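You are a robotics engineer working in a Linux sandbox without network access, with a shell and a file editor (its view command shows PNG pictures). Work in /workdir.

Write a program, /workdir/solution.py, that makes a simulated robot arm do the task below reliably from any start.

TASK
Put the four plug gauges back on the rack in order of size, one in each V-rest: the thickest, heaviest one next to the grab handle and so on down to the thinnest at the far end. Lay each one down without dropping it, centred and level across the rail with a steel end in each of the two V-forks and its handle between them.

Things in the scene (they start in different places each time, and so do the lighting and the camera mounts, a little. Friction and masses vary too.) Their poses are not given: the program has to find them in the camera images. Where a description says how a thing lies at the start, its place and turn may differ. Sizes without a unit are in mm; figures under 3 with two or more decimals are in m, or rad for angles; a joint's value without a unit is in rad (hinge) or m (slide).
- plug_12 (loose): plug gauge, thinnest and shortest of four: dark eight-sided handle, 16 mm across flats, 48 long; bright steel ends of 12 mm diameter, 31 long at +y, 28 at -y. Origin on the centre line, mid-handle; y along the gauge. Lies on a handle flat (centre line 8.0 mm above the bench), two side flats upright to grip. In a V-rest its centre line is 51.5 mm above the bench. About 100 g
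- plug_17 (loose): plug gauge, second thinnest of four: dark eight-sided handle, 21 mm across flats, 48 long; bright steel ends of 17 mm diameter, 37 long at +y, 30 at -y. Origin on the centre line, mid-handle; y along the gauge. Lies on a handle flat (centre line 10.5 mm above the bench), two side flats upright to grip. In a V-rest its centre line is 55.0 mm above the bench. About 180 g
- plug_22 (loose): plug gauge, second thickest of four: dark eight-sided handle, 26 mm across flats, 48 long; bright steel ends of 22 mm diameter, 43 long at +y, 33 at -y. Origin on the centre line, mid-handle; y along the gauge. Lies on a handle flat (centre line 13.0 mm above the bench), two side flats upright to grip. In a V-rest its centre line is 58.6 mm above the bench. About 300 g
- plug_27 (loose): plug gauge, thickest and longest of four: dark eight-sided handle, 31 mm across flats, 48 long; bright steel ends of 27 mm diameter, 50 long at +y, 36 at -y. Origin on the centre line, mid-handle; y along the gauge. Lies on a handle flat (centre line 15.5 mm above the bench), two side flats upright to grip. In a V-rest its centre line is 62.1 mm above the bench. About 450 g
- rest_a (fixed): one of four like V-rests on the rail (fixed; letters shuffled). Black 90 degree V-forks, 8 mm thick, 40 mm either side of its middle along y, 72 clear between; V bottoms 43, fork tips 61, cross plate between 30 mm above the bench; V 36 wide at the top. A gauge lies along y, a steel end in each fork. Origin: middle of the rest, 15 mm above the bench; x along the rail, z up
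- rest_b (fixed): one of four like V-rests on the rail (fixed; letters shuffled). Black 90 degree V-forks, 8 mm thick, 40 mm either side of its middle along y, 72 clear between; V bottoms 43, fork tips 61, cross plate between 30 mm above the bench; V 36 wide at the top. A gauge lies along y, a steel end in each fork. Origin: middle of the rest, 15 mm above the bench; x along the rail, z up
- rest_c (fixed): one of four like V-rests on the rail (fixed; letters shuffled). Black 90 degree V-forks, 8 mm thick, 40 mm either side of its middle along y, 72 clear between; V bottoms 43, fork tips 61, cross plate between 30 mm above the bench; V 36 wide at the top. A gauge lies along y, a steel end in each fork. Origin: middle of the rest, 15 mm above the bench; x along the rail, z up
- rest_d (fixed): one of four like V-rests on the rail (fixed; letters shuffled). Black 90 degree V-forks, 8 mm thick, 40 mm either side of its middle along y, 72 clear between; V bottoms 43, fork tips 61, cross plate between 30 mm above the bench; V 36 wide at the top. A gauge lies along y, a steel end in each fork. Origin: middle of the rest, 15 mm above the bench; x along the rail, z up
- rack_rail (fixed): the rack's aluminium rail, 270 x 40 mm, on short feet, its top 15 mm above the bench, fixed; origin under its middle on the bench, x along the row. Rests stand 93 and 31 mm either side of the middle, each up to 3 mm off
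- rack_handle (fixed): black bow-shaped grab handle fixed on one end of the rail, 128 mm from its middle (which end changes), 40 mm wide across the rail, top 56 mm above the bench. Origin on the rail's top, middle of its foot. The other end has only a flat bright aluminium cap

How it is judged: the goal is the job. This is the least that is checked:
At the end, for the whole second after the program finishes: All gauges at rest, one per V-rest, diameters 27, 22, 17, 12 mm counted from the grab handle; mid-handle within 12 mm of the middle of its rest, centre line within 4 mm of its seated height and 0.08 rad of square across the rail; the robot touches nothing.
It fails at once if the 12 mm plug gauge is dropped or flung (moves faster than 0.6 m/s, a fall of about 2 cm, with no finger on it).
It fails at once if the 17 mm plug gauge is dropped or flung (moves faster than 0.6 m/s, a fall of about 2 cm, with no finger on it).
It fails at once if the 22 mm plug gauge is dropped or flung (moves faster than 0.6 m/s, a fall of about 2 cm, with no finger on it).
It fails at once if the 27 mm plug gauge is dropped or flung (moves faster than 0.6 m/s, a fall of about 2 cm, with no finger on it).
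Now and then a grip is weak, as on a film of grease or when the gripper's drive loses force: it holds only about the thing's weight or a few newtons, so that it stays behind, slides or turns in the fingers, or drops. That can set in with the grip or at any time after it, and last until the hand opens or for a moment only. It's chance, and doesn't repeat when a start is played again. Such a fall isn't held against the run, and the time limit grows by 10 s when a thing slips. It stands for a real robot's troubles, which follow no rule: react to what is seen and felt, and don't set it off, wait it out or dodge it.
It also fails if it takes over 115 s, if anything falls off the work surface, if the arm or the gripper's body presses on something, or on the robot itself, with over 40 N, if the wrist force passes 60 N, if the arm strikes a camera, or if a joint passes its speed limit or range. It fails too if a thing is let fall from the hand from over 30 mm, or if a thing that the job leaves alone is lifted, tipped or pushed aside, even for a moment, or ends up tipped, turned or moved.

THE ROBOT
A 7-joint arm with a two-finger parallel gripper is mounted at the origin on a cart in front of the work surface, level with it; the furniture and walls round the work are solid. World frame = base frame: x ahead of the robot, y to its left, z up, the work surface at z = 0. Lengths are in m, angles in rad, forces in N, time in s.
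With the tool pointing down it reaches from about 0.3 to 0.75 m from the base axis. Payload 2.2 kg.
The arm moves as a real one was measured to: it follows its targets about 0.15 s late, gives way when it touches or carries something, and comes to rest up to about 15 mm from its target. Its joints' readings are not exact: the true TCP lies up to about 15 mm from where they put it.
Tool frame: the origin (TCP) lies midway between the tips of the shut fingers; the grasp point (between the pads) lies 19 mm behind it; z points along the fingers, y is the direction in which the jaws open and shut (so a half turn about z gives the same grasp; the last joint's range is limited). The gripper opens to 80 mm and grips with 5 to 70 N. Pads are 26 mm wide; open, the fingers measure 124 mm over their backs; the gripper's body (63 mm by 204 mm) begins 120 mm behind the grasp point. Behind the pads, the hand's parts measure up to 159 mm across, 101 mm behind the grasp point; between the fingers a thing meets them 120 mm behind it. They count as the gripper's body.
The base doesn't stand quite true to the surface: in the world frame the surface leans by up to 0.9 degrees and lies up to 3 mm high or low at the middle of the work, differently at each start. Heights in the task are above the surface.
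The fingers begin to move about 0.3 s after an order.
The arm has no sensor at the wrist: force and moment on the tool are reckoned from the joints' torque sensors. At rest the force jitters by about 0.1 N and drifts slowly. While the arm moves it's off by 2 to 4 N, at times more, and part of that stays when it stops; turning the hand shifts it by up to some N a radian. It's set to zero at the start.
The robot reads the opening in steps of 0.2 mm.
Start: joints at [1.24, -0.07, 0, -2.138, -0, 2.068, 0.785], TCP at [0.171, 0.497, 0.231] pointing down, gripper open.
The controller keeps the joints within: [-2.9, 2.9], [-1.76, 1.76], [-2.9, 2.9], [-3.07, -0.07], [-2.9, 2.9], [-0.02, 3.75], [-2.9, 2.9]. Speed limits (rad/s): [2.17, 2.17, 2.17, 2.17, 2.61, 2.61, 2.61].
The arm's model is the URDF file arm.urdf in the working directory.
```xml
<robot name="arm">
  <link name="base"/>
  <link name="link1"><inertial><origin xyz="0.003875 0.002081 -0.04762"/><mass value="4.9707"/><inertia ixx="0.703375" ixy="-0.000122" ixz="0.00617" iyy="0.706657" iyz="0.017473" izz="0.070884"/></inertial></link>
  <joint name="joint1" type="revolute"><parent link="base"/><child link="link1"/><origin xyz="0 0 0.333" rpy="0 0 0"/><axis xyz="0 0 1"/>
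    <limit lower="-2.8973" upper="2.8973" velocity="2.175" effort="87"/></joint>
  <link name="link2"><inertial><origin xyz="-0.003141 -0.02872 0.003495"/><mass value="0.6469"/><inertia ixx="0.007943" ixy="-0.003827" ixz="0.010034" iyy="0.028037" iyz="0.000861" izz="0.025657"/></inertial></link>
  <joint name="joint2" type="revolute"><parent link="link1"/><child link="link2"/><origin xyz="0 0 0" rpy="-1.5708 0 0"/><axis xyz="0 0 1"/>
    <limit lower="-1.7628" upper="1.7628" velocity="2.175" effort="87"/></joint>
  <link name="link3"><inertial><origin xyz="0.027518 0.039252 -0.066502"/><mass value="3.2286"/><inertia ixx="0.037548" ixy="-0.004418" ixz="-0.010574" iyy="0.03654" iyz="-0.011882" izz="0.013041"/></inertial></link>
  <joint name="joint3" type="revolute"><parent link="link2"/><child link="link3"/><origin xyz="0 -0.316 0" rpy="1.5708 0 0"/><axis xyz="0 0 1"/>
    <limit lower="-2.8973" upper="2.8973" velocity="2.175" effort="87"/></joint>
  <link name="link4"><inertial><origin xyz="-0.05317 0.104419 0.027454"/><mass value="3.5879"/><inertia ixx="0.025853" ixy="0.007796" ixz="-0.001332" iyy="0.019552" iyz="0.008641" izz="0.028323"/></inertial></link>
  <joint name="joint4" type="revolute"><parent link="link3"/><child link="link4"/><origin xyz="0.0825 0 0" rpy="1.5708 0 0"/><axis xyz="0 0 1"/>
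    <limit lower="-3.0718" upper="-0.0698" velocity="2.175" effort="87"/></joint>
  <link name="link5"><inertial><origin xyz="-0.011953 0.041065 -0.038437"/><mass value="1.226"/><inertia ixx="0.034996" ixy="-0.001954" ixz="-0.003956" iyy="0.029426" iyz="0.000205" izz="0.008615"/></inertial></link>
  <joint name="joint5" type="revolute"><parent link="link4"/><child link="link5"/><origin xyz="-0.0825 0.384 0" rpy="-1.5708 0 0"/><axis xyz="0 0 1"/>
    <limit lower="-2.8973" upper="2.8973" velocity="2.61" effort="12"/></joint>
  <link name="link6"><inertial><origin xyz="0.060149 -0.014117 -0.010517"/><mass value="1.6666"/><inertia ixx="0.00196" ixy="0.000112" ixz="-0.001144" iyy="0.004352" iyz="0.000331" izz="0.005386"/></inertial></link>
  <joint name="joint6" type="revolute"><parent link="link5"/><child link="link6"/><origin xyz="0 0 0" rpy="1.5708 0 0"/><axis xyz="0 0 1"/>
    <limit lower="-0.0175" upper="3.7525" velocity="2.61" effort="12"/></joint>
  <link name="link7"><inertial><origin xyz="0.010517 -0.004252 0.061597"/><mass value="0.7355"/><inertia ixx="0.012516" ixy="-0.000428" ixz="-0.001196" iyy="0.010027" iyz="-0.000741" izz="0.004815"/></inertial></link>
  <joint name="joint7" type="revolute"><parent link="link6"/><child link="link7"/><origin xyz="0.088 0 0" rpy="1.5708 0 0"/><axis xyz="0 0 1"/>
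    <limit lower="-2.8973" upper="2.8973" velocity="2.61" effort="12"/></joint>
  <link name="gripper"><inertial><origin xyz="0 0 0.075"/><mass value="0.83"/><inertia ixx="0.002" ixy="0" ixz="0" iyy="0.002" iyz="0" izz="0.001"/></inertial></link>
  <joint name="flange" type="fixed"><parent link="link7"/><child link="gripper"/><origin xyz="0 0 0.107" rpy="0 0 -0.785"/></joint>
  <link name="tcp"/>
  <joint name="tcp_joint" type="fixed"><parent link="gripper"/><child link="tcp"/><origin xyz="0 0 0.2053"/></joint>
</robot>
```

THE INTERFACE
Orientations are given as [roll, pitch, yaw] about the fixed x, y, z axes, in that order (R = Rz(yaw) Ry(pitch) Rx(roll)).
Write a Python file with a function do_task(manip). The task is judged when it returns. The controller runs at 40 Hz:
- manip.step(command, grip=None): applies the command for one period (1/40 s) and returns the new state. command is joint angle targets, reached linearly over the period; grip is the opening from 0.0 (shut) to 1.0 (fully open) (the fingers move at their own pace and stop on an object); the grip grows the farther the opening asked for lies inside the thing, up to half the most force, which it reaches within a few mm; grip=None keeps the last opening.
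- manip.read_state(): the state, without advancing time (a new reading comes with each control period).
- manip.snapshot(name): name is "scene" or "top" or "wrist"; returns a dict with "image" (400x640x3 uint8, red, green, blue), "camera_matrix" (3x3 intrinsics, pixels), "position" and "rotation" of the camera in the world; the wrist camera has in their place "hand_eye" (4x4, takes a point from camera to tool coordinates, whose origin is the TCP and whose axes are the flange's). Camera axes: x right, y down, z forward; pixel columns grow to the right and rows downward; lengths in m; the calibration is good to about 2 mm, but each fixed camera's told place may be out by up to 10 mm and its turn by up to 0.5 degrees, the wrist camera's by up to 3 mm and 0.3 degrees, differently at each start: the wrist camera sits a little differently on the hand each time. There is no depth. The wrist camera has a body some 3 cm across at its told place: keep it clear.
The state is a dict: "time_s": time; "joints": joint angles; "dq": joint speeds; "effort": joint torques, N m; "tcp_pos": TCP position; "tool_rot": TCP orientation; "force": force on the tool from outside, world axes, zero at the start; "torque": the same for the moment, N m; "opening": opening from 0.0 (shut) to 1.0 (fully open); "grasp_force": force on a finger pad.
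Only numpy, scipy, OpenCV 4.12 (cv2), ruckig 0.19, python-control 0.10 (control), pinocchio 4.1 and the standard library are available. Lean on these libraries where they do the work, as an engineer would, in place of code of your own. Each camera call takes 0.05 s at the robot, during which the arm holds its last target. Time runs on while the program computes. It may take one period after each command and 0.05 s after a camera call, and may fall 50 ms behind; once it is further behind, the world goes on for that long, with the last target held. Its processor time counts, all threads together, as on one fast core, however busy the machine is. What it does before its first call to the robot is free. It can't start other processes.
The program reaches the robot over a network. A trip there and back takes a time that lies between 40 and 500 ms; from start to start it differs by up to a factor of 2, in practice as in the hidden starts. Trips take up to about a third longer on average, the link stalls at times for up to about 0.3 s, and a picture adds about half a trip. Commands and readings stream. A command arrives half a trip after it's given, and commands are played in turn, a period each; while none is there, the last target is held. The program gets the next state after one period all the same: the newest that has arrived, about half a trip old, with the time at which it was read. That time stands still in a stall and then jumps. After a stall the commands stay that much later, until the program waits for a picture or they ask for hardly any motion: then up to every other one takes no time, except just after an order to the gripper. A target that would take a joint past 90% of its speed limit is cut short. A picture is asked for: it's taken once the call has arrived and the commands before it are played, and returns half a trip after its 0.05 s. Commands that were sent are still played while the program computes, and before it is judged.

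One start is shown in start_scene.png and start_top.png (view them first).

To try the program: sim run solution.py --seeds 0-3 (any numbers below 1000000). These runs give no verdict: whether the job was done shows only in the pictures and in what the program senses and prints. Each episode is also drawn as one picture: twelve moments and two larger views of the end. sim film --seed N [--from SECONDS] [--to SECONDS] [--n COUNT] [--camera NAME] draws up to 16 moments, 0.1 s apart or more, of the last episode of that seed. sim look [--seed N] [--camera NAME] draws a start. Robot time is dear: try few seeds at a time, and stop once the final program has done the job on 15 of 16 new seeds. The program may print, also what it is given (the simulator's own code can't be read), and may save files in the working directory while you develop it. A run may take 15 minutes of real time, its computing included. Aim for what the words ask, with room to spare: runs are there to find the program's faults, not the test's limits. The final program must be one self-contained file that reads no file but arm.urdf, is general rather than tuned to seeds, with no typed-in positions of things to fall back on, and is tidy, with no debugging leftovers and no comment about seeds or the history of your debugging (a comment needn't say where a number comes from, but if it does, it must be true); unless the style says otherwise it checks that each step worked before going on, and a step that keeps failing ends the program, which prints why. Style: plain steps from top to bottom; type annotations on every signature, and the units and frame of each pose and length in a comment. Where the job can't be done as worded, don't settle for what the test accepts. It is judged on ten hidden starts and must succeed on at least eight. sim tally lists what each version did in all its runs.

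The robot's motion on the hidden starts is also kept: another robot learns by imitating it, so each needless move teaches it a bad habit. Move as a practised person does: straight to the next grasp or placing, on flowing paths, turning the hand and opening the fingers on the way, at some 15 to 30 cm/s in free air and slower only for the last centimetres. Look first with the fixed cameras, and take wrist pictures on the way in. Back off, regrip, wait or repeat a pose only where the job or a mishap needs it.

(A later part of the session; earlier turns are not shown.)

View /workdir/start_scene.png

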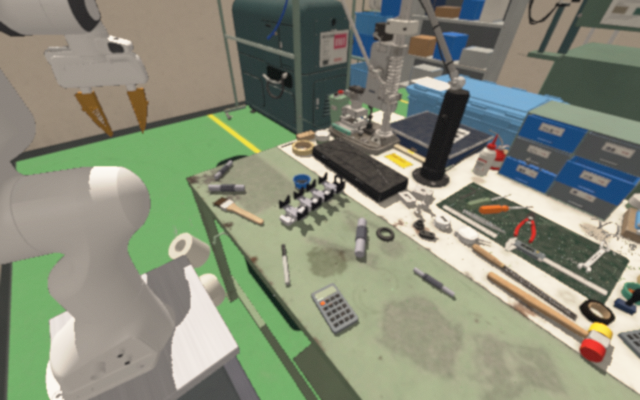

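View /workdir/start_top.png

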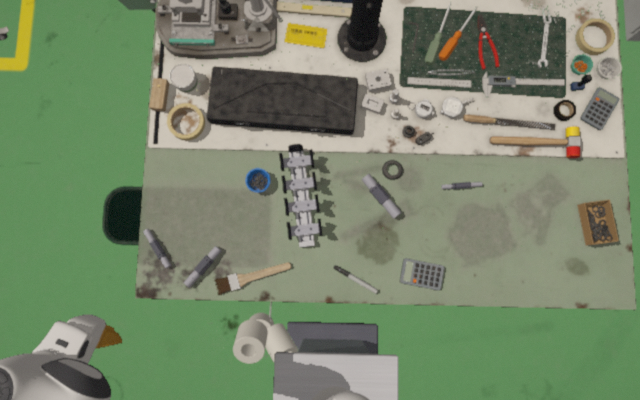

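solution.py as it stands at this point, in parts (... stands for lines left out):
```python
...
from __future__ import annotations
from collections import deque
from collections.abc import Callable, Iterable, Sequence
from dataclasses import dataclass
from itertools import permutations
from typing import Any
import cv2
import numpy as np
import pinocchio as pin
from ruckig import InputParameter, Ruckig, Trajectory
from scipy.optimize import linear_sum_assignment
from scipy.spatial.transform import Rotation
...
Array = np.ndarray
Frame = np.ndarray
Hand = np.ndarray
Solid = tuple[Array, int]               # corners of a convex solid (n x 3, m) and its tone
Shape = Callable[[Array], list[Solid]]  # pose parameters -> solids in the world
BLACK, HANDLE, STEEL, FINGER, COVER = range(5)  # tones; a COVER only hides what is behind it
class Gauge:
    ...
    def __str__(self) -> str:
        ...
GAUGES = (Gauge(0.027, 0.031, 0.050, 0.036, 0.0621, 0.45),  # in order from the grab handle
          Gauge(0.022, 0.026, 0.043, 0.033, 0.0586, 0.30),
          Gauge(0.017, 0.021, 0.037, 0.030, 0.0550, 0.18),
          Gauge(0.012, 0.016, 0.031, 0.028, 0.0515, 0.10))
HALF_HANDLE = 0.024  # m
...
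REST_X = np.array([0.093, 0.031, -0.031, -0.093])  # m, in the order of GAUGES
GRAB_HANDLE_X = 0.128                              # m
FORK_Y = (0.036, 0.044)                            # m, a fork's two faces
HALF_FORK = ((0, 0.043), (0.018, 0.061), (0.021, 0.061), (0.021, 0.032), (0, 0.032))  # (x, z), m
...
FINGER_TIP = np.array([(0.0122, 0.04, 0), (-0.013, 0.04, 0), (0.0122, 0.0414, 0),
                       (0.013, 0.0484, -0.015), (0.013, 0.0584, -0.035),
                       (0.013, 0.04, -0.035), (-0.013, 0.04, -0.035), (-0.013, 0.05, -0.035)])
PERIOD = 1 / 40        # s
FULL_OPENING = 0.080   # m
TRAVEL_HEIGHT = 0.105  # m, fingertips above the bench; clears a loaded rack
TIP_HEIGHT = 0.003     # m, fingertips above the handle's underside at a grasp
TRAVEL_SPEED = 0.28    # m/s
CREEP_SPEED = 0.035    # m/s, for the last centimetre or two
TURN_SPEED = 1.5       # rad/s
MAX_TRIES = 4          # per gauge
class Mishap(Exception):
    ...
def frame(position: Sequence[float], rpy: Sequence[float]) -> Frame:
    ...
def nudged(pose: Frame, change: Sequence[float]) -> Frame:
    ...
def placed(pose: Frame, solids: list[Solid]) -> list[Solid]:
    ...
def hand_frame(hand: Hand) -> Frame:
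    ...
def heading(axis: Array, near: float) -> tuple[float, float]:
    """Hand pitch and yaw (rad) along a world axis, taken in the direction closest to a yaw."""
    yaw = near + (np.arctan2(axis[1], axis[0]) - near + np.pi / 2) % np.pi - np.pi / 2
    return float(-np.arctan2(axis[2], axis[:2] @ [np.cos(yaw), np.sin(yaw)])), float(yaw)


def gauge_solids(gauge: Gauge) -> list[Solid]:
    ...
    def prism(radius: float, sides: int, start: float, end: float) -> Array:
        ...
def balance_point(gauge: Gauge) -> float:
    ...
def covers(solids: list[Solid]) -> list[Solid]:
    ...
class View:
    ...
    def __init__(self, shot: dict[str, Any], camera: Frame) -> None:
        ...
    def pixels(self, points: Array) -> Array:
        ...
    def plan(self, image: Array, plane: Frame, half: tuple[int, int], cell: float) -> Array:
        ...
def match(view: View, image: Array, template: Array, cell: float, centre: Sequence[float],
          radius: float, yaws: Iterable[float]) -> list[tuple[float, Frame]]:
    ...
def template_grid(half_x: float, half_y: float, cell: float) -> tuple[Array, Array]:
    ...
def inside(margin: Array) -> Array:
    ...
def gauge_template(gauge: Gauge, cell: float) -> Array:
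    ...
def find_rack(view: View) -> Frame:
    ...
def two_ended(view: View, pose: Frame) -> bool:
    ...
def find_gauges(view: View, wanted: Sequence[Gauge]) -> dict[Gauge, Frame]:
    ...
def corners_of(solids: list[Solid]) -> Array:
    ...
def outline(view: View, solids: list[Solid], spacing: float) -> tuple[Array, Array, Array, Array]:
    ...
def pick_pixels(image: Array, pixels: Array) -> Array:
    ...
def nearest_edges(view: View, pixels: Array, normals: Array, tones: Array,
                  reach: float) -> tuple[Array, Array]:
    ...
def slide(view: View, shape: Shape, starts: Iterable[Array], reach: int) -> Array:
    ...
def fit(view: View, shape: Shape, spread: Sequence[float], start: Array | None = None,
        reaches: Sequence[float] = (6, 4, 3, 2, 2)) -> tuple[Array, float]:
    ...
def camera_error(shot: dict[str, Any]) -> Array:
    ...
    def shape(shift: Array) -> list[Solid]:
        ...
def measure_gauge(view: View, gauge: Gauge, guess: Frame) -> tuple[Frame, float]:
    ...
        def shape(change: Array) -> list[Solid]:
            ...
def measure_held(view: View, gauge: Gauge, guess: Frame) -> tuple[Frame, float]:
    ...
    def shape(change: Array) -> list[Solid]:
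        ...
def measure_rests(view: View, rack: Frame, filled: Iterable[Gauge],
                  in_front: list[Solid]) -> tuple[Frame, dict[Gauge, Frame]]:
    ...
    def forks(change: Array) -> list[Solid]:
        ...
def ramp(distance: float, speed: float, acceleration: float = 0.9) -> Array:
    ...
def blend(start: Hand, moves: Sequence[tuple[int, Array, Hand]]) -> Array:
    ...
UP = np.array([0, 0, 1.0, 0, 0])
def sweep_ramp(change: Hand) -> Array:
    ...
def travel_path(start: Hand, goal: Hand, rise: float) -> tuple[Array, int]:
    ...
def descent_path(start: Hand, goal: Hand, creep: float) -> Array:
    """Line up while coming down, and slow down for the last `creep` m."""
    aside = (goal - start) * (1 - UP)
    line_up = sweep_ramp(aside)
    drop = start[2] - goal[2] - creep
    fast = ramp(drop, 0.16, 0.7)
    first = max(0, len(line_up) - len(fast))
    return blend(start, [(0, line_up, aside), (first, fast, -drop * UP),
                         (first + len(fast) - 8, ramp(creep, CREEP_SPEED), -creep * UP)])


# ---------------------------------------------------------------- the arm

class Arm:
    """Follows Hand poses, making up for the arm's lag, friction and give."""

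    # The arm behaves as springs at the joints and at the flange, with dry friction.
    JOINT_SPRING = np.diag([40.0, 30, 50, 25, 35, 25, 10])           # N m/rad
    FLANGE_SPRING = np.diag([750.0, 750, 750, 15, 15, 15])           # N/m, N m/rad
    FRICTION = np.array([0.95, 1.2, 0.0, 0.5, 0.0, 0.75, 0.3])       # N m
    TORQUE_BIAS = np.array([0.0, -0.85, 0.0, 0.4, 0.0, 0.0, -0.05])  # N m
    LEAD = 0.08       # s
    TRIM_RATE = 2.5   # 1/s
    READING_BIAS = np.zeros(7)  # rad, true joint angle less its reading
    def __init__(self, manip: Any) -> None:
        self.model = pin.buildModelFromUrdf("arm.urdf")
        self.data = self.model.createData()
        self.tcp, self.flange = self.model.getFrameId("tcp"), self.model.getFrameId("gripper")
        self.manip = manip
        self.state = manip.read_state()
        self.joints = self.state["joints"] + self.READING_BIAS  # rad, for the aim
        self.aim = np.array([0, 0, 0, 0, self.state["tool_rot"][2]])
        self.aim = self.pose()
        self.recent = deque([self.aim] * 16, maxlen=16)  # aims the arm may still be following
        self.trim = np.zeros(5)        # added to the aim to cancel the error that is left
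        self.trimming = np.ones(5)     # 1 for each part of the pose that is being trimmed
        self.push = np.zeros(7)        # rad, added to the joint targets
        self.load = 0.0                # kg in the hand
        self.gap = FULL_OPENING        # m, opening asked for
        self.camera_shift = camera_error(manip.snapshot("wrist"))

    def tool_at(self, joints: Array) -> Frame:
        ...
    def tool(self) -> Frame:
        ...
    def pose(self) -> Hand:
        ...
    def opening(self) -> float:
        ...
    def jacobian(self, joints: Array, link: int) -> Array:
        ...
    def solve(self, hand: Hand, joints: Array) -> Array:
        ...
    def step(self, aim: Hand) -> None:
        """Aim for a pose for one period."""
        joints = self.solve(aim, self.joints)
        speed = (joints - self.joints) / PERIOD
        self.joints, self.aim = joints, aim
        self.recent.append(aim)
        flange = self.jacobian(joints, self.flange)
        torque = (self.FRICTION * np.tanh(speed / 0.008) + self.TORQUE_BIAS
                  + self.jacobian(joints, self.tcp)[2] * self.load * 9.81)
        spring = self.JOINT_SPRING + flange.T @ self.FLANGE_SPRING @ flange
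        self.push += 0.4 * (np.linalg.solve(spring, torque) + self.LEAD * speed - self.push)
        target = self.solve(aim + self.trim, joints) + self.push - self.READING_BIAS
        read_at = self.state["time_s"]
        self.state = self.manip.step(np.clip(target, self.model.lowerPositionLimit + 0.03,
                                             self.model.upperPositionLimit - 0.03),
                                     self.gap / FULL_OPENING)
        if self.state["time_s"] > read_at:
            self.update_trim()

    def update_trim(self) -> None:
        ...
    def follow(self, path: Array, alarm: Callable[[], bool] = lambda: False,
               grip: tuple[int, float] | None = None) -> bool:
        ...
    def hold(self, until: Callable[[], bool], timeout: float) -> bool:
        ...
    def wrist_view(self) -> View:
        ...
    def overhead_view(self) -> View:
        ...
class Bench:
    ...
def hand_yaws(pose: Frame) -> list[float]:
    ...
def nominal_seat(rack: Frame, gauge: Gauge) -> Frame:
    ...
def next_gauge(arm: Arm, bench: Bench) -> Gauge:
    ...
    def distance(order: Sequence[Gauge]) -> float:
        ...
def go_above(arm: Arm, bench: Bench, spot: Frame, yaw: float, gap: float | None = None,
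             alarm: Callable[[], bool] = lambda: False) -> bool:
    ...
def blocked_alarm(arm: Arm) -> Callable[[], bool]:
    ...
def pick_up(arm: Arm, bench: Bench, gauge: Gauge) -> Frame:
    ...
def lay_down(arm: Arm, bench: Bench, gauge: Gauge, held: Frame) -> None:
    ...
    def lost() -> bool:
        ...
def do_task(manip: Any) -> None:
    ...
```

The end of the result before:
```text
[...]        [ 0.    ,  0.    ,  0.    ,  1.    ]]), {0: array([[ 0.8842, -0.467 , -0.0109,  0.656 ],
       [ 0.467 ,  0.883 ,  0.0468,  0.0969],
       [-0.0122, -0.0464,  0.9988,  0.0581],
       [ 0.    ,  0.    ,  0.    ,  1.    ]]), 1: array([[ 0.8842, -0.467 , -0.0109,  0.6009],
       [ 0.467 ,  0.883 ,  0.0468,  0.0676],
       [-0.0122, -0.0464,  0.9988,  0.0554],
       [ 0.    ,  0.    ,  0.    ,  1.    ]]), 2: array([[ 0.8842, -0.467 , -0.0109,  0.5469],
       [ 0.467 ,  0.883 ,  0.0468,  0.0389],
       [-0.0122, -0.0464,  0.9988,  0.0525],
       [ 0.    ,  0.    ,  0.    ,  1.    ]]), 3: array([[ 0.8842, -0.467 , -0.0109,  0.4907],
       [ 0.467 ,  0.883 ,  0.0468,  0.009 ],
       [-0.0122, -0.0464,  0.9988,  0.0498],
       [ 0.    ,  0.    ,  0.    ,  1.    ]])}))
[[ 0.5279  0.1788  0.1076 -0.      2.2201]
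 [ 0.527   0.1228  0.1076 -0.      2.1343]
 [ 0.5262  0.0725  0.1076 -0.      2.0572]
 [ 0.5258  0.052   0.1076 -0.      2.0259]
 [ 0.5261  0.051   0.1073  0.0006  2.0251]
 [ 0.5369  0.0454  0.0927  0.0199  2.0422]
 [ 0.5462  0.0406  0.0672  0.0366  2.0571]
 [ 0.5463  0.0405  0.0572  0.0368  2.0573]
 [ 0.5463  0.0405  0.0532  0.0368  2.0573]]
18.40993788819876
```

```bash
cd /workdir; python - <<'E'
s=open('solution.py').read()
s=s.replace('''    return float(-np.arctan2(axis[2], axis[:2] @ [np.cos(yaw), np.sin(yaw)])), float(yaw)''','''    return float(-np.arctan(axis[2] / (axis[:2] @ [np.cos(yaw), np.sin(yaw)]))), float(yaw)''')
open('solution.py','w').write(s)
E
cat > armsim.py <<'E'
import numpy as np, pinocchio as pin, pickle
from scipy.spatial.transform import Rotation
class Sim:
    def __init__(s,q,P=None,delay=3):
        s.M=pin.buildModelFromUrdf('arm.urdf'); s.D=s.M.createData(); s.G=s.M.getFrameId('gripper'); s.T=s.M.getFrameId('tcp')
        s.P=dict(kx=750,kr=15,dx=37,dr=2,arm=.1,f=np.array([1.1,1.4,.9,.6,.8,.83,.33]),b=np.array([0,-.9,.35,.45,0,0,-.05]),dq=np.array([4,6,5,5,3,2,1.]),lp=.03); s.P.update(P or {})
        s.q=q.copy(); s.v=np.zeros(7); s.t=0; s.Q=[q.copy()]*(delay+1); s.f=q.copy(); s.load=0; s.fr=np.zeros(7); s.log=[]
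    def read_state(s):
        pin.framesForwardKinematics(s.M,s.D,s.q); T=s.D.oMf[s.T]
        return dict(time_s=s.t,joints=s.q.copy(),dq=s.v.copy(),tcp_pos=T.translation.copy(),tool_rot=Rotation.from_matrix(T.rotation).as_euler('xyz'))
    def snapshot(s,n): return None
    def step(s,c,g=None):
        s.Q.append(np.array(c)); a,b=s.Q[0],s.Q[1]; s.Q.pop(0); P=s.P; h=.005
        J=pin.computeFrameJacobian(s.M,s.D,s.q,s.G,pin.LOCAL_WORLD_ALIGNED).copy(); M=pin.crba(s.M,s.D,s.q)+np.eye(7)*P['arm']
        K=np.diag([40,30,50,25,35,25,10.])+J.T@np.diag([P['kx']]*3+[P['kr']]*3)@J; D=np.diag(P['dq'])+J.T@np.diag([P['dx']]*3+[P['dr']]*3)@J
        A=np.linalg.inv(M+h*D)
        for i in range(5):
            s.f+=(a+(b-a)*(i+1)/5-s.f)*(1-np.exp(-h/P['lp']))
            v=A@(M@s.v+h*(K@(s.f-s.q)-P['b']-J[2]*s.load*9.81))+A@s.fr*h
            for _ in range(4):
                for j in range(7):
                    n=min(max(s.fr[j]-v[j]/A[j,j]/h,-P['f'][j]),P['f'][j]); v+=A[:,j]*(n-s.fr[j])*h; s.fr[j]=n
            s.v=v; s.q=s.q+h*v
        s.t+=.025; st=s.read_state(); s.log.append(st); return st
if __name__=='__main__':
    import matplotlib; matplotlib.use('Agg'); import matplotlib.pyplot as plt
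    f,ax=plt.subplots(4,1,figsize=(18,13))
    for n,k in enumerate((0,1)):
        d=pickle.load(open(f'data/r{k}.pkl','rb')); L=d['log'][:265]; s=Sim(L[0]['st']['joints']); out=[]; pics=[p[3] for p in d['pics'][2:]]
        for i,l in enumerate(L):
            if i in pics:
                for _ in range(7): s.step(L[i-1]['cmd'])
            s.load=(.45,.18)[n]*(l['st']['grasp_force']>5 and l['pos'][2]>.016); out.append(s.step(l['cmd'])['tcp_pos'])
        aim=np.array([l['aim'][:3] for l in L]); pos=np.array([l['pos'] for l in L]); out=np.array(out)
        ax[2*n].plot((pos[6:]-aim[:-6])*1e3); ax[2*n+1].plot((out[6:]-aim[:-6])*1e3)
    for a in ax: a.set_ylim(-20,20); a.grid()
    plt.tight_layout(); plt.savefig('m.png',dpi=80)
E
python armsim.py; python -c "
import pickle,numpy as np
np.set_printoptions(precision=1,suppress=True,linewidth=170)
for l in pickle.load(open('data/r1.pkl','rb'))['log'][-40::2]: print(l['aim'][:3]*1e3,l['pos']*1e3,l['st']['force'])"
```

View /workdir/m.png

```text
[525.8  51.5 107.6] [523.4  41.6 109.1] [ 2.6  3.8 -0.8]
[525.8  51.2 107.6] [523.5  37.9 109.1] [ 1.3  2.3 -0.7]
[525.8  51.2 107.6] [523.6  36.5 109.2] [ 1.8  1.9 -1.7]
[525.9  51.1 107.5] [522.9  46.  109.2] [ 2.7  3.4 -2.4]
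[526.5  50.8 106.8] [522.6  48.7 109.2] [ 4.   4.3 -0.8]
[528.3  49.9 104.8] [522.5  49.6 109.2] [ 4.2  2.7 -0.7]
[531.3  48.3 101.2] [522.5  49.8 109.2] [ 4.2  2.  -1.4]
[534.9  46.4  95.8] [523.1  49.8 109. ] [ 2.4  2.  -0.5]
[538.8  44.4  89.4] [524.7  50.  108.2] [ 1.4  3.  -1.6]
[542.2  42.6  82.5] [527.2  49.8 106.2] [1.1 3.2 0.6]
[544.7  41.3  75.7] [530.7  49.1 102.2] [0.5 2.6 0.7]
[545.9  40.7  69.7] [535.3  47.5  94.6] [0.7 3.7 1.3]
[546.3  40.5  65.1] [538.4  46.1  87.4] [2.5 2.5 1.9]
[546.3  40.5  62. ] [542.1  44.2  76. ] [ 0.6  3.  -1. ]
[546.3  40.5  60. ] [543.8  43.3  67.7] [ 1.6  3.1 -2.1]
[546.3  40.5  58.1] [544.8  42.7  58.8] [ 1.5  3.3 -0.2]
[546.3  40.5  56.3] [544.1  42.1  53.1] [-10.9   5.1  32.3]
[546.3  40.5  54.9] [544.3  42.   53.7] [-1.7  2.8  1.8]
[546.3  40.5  53.9] [544.4  41.9  53.8] [0.3 2.7 1.8]
[546.3  40.5  53.4] [544.4  41.9  53.8] [0.3 3.3 2.4]
```

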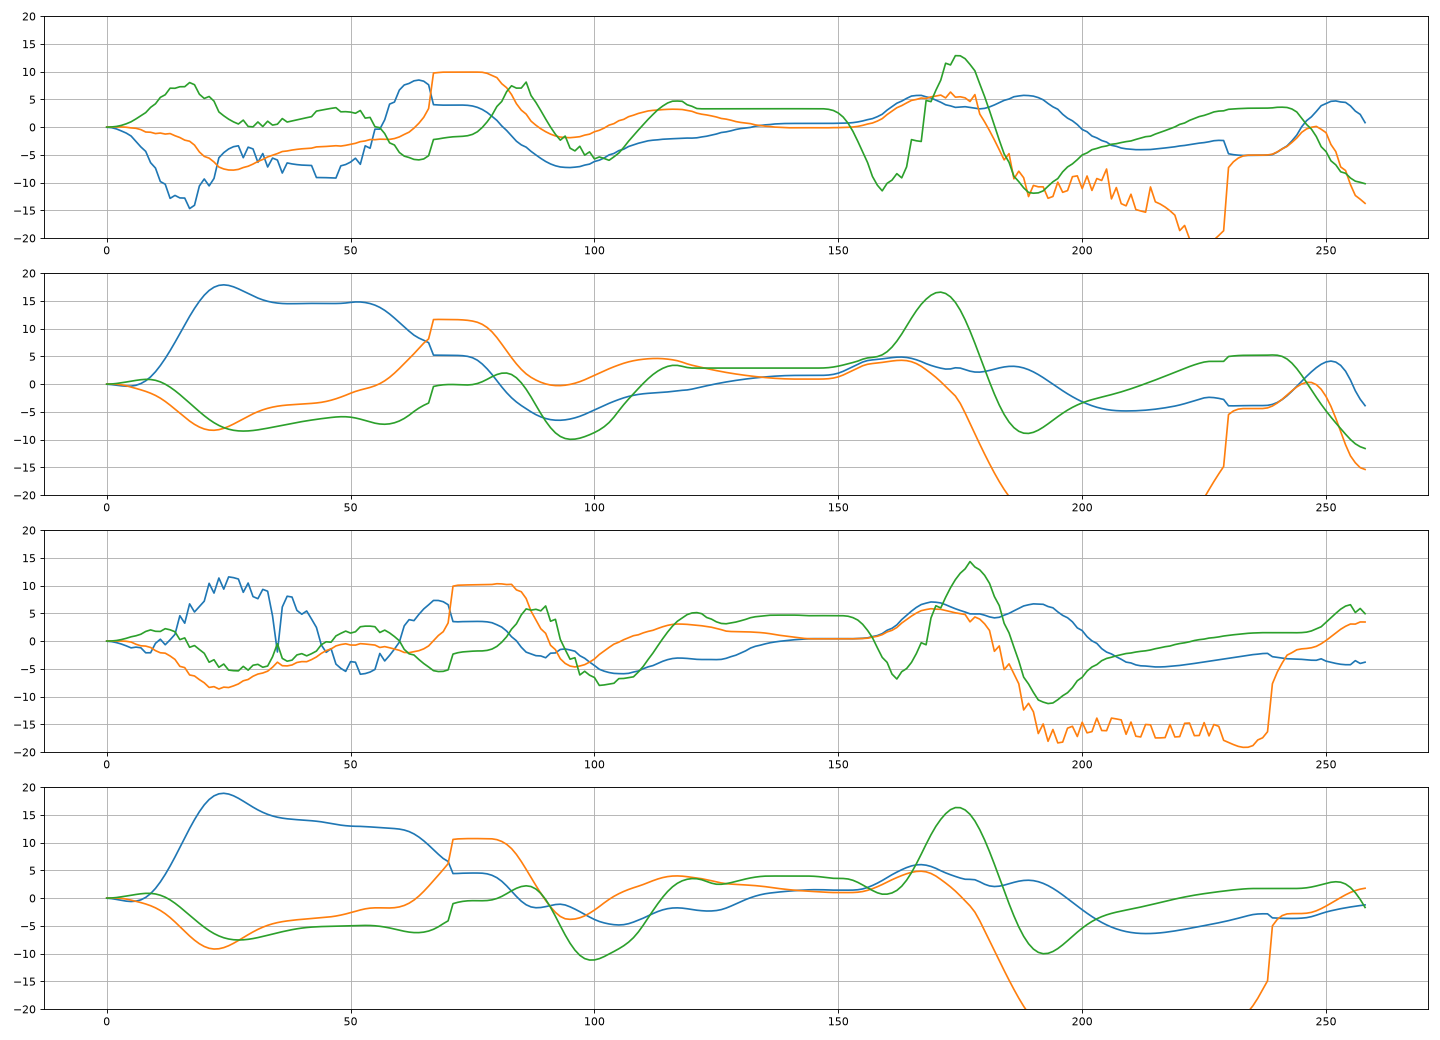

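```bash
cd /workdir; python - <<'E'
s=open('solution.py').read()
a=s.index('    # The arm behaves as springs'); b=s.index('    READING_BIAS =')
s=s[:a]+'''    # The arm behaves as damped springs at the joints and at the flange, with dry friction.
    JOINT_SPRING = np.diag([40.0, 30, 50, 25, 35, 25, 10])           # N m/rad
    JOINT_DAMPER = np.diag([4.0, 6, 5, 5, 3, 2, 1])                  # N m s/rad
    FLANGE_SPRING = np.diag([750.0, 750, 750, 15, 15, 15])           # N/m, N m/rad
    FLANGE_DAMPER = np.diag([37.0, 37, 37, 2, 2, 2])                 # N s/m, N m s/rad
    FRICTION = np.array([1.0, 1.3, 0.0, 0.55, 0.0, 0.8, 0.3])        # N m
    TORQUE_BIAS = np.array([0.0, -0.85, 0.0, 0.4, 0.0, 0.0, -0.05])  # N m
    TRIM_RATE = 2.0                                                  # 1/s
'''+s[b:]
s=s.replace('''        self.push = np.zeros(7)        # rad, added to the joint targets
''','''        self.speed = np.zeros(7)       # rad/s, of the aim's joint angles
        self.drag = np.zeros(7)        # N m, friction and load being made up for
''')
a=s.index('        joints = self.solve(aim, self.joints)'); b=s.index('        read_at =')
s=s[:a]+'''        joints, previous = self.joints, self.aim
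        self.joints, self.aim = self.solve(aim, joints), aim
        self.recent.append(aim)
        before, self.speed = self.speed, (self.joints - joints) / PERIOD
        self.drag += 0.5 * (self.FRICTION * np.tanh(self.speed / 0.006) + self.TORQUE_BIAS
                            + self.jacobian(joints, self.tcp)[2] * self.load * 9.81 - self.drag)
        flange = self.jacobian(joints, self.flange)
        spring = self.JOINT_SPRING + flange.T @ self.FLANGE_SPRING @ flange
        damper = self.JOINT_DAMPER + flange.T @ self.FLANGE_DAMPER @ flange
        torque = (pin.crba(self.model, self.data, joints) @ (self.speed - before) / PERIOD
                  + damper @ (self.speed + before) / 2 + self.drag)
        target = (self.solve(previous + self.trim, joints) + np.linalg.solve(spring, torque)
                  - self.READING_BIAS)
'''+s[b:]
open('solution.py','w').write(s)
E
cat > tune.py <<'E'
import solution as S, numpy as np, sys
from armsim import Sim
import matplotlib; matplotlib.use('Agg'); import matplotlib.pyplot as plt
np.set_printoptions(precision=1,suppress=True,linewidth=170)
S.camera_error=lambda s:np.zeros(3)
def run(P,delay,seed):
    r=np.random.default_rng(seed); m=Sim(np.array([1.24,-.07,0,-2.138,0,2.068,.785]),P,delay); a=S.Arm(m); aims=[]; cm=[]; st=m.step
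    def step(c,g): aims.append(a.aim); cm.append(c); return st(c,g)
    m.step=step; E=[]
    def wait():
        a.hold(lambda:False,.05)
        for _ in range(7): step(cm[-1],0)
        a.state=m.read_state()
    for k,g in enumerate(([.47,.4,.105,0,r.uniform(.3,2.8)],[.55,.25,.105,0,r.uniform(.3,2.8)],[.5,-.2,.105,0,r.uniform(.3,2.5)],[.6,-.25,.105,0,r.uniform(.3,2.5)])):
        g=np.array(g); a.trimming[:]=1; a.follow(S.travel_path(a.aim,g,max(0,.105-a.aim[2]))[0]); wait()
        g=g+np.r_[r.normal(0,.008,2),-.102,0,r.normal(0,.04)]; a.follow(S.descent_path(a.aim,g,.012)); a.hold(lambda:False,.4); E.append(a.pose()-g)
        a.load=S.GAUGES[k].mass; m.load=a.load*1.1; g=np.array([.46+.06*k,.05,.105,0,1.8]); a.follow(S.travel_path(a.aim,g,.102)[0]); wait()
        g=g+np.r_[r.normal(0,.004,2),-.056,.02,r.normal(0,.02)]; a.follow(S.descent_path(a.aim,g,.014)); a.hold(lambda:False,.1); E.append(a.pose()-g); a.load=m.load=0
    return np.array(E)*1e3,np.array(aims),np.array([l['tcp_pos'] for l in m.log]),np.array(cm)
if __name__=='__main__':
  for rate in (0,1,2,3):
    S.Arm.TRIM_RATE=rate
    for P,dl in (({},5),({'f':np.array([1.1,1.4,.9,.6,.8,.83,.33])*1.25},5),({'f':np.array([1.1,1.4,.9,.6,.8,.83,.33])*.8,'kx':600},10)):
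        E=np.vstack([run(P,dl,s)[0] for s in range(2)]); print(rate,dl,np.sqrt((E**2).mean(0)),abs(E).max(0))
  S.Arm.TRIM_RATE=2; E,aim,pos,cm=run({},5,0); f,ax=plt.subplots(3,1,figsize=(18,11)); ax[0].plot((pos[7:]-aim[:-7,:3])*1e3); ax[0].set_ylim(-8,8); ax[0].grid(); ax[1].plot(aim[:,2]); ax[1].plot(pos[:,2]); ax[2].plot(np.diff(cm,axis=0)*40); plt.tight_layout(); plt.savefig('m.png',dpi=90)
E
python tune.py
```

View /workdir/m.png

```text
0 5 [0.5 1.6 0.3 7.9 4.7] [ 1.2  2.3  0.5 10.3  7. ]
0 5 [1.3 1.7 1.2 9.4 4.9] [ 2.1  3.1  1.3 12.9  9.7]
0 10 [0.5 1.3 1.8 6.3 5.4] [1.  2.2 3.1 8.6 8. ]
1 5 [0.3 2.3 0.6 8.3 3.8] [ 0.6  4.3  0.9 14.8  8.3]
1 5 [ 0.6  2.4  1.4 11.2  8.2] [ 1.3  6.1  2.2 19.6 18. ]
1 10 [ 0.8  2.1  2.7  7.9 10.8] [ 1.8  4.8  4.  13.9 21.7]
2 5 [0.2 1.  0.7 3.8 3.2] [ 0.5  1.9  1.  11.1  7.3]
2 5 [0.3 1.7 1.5 7.  3.3] [ 0.7  3.8  2.5 16.3  8.2]
2 10 [1.1 1.6 2.9 4.7 9.6] [ 2.   3.8  4.3 13.8 19.1]
3 5 [0.4 0.7 0.8 2.2 4.4] [0.7 1.6 1.2 4.  8. ]
3 5 [0.5 1.2 1.6 4.3 3.6] [ 1.1  3.6  2.5 13.6  7.8]
3 10 [ 1.7  1.9  2.9  2.7 11.8] [ 3.4  3.8  4.5  6.1 23. ]
```

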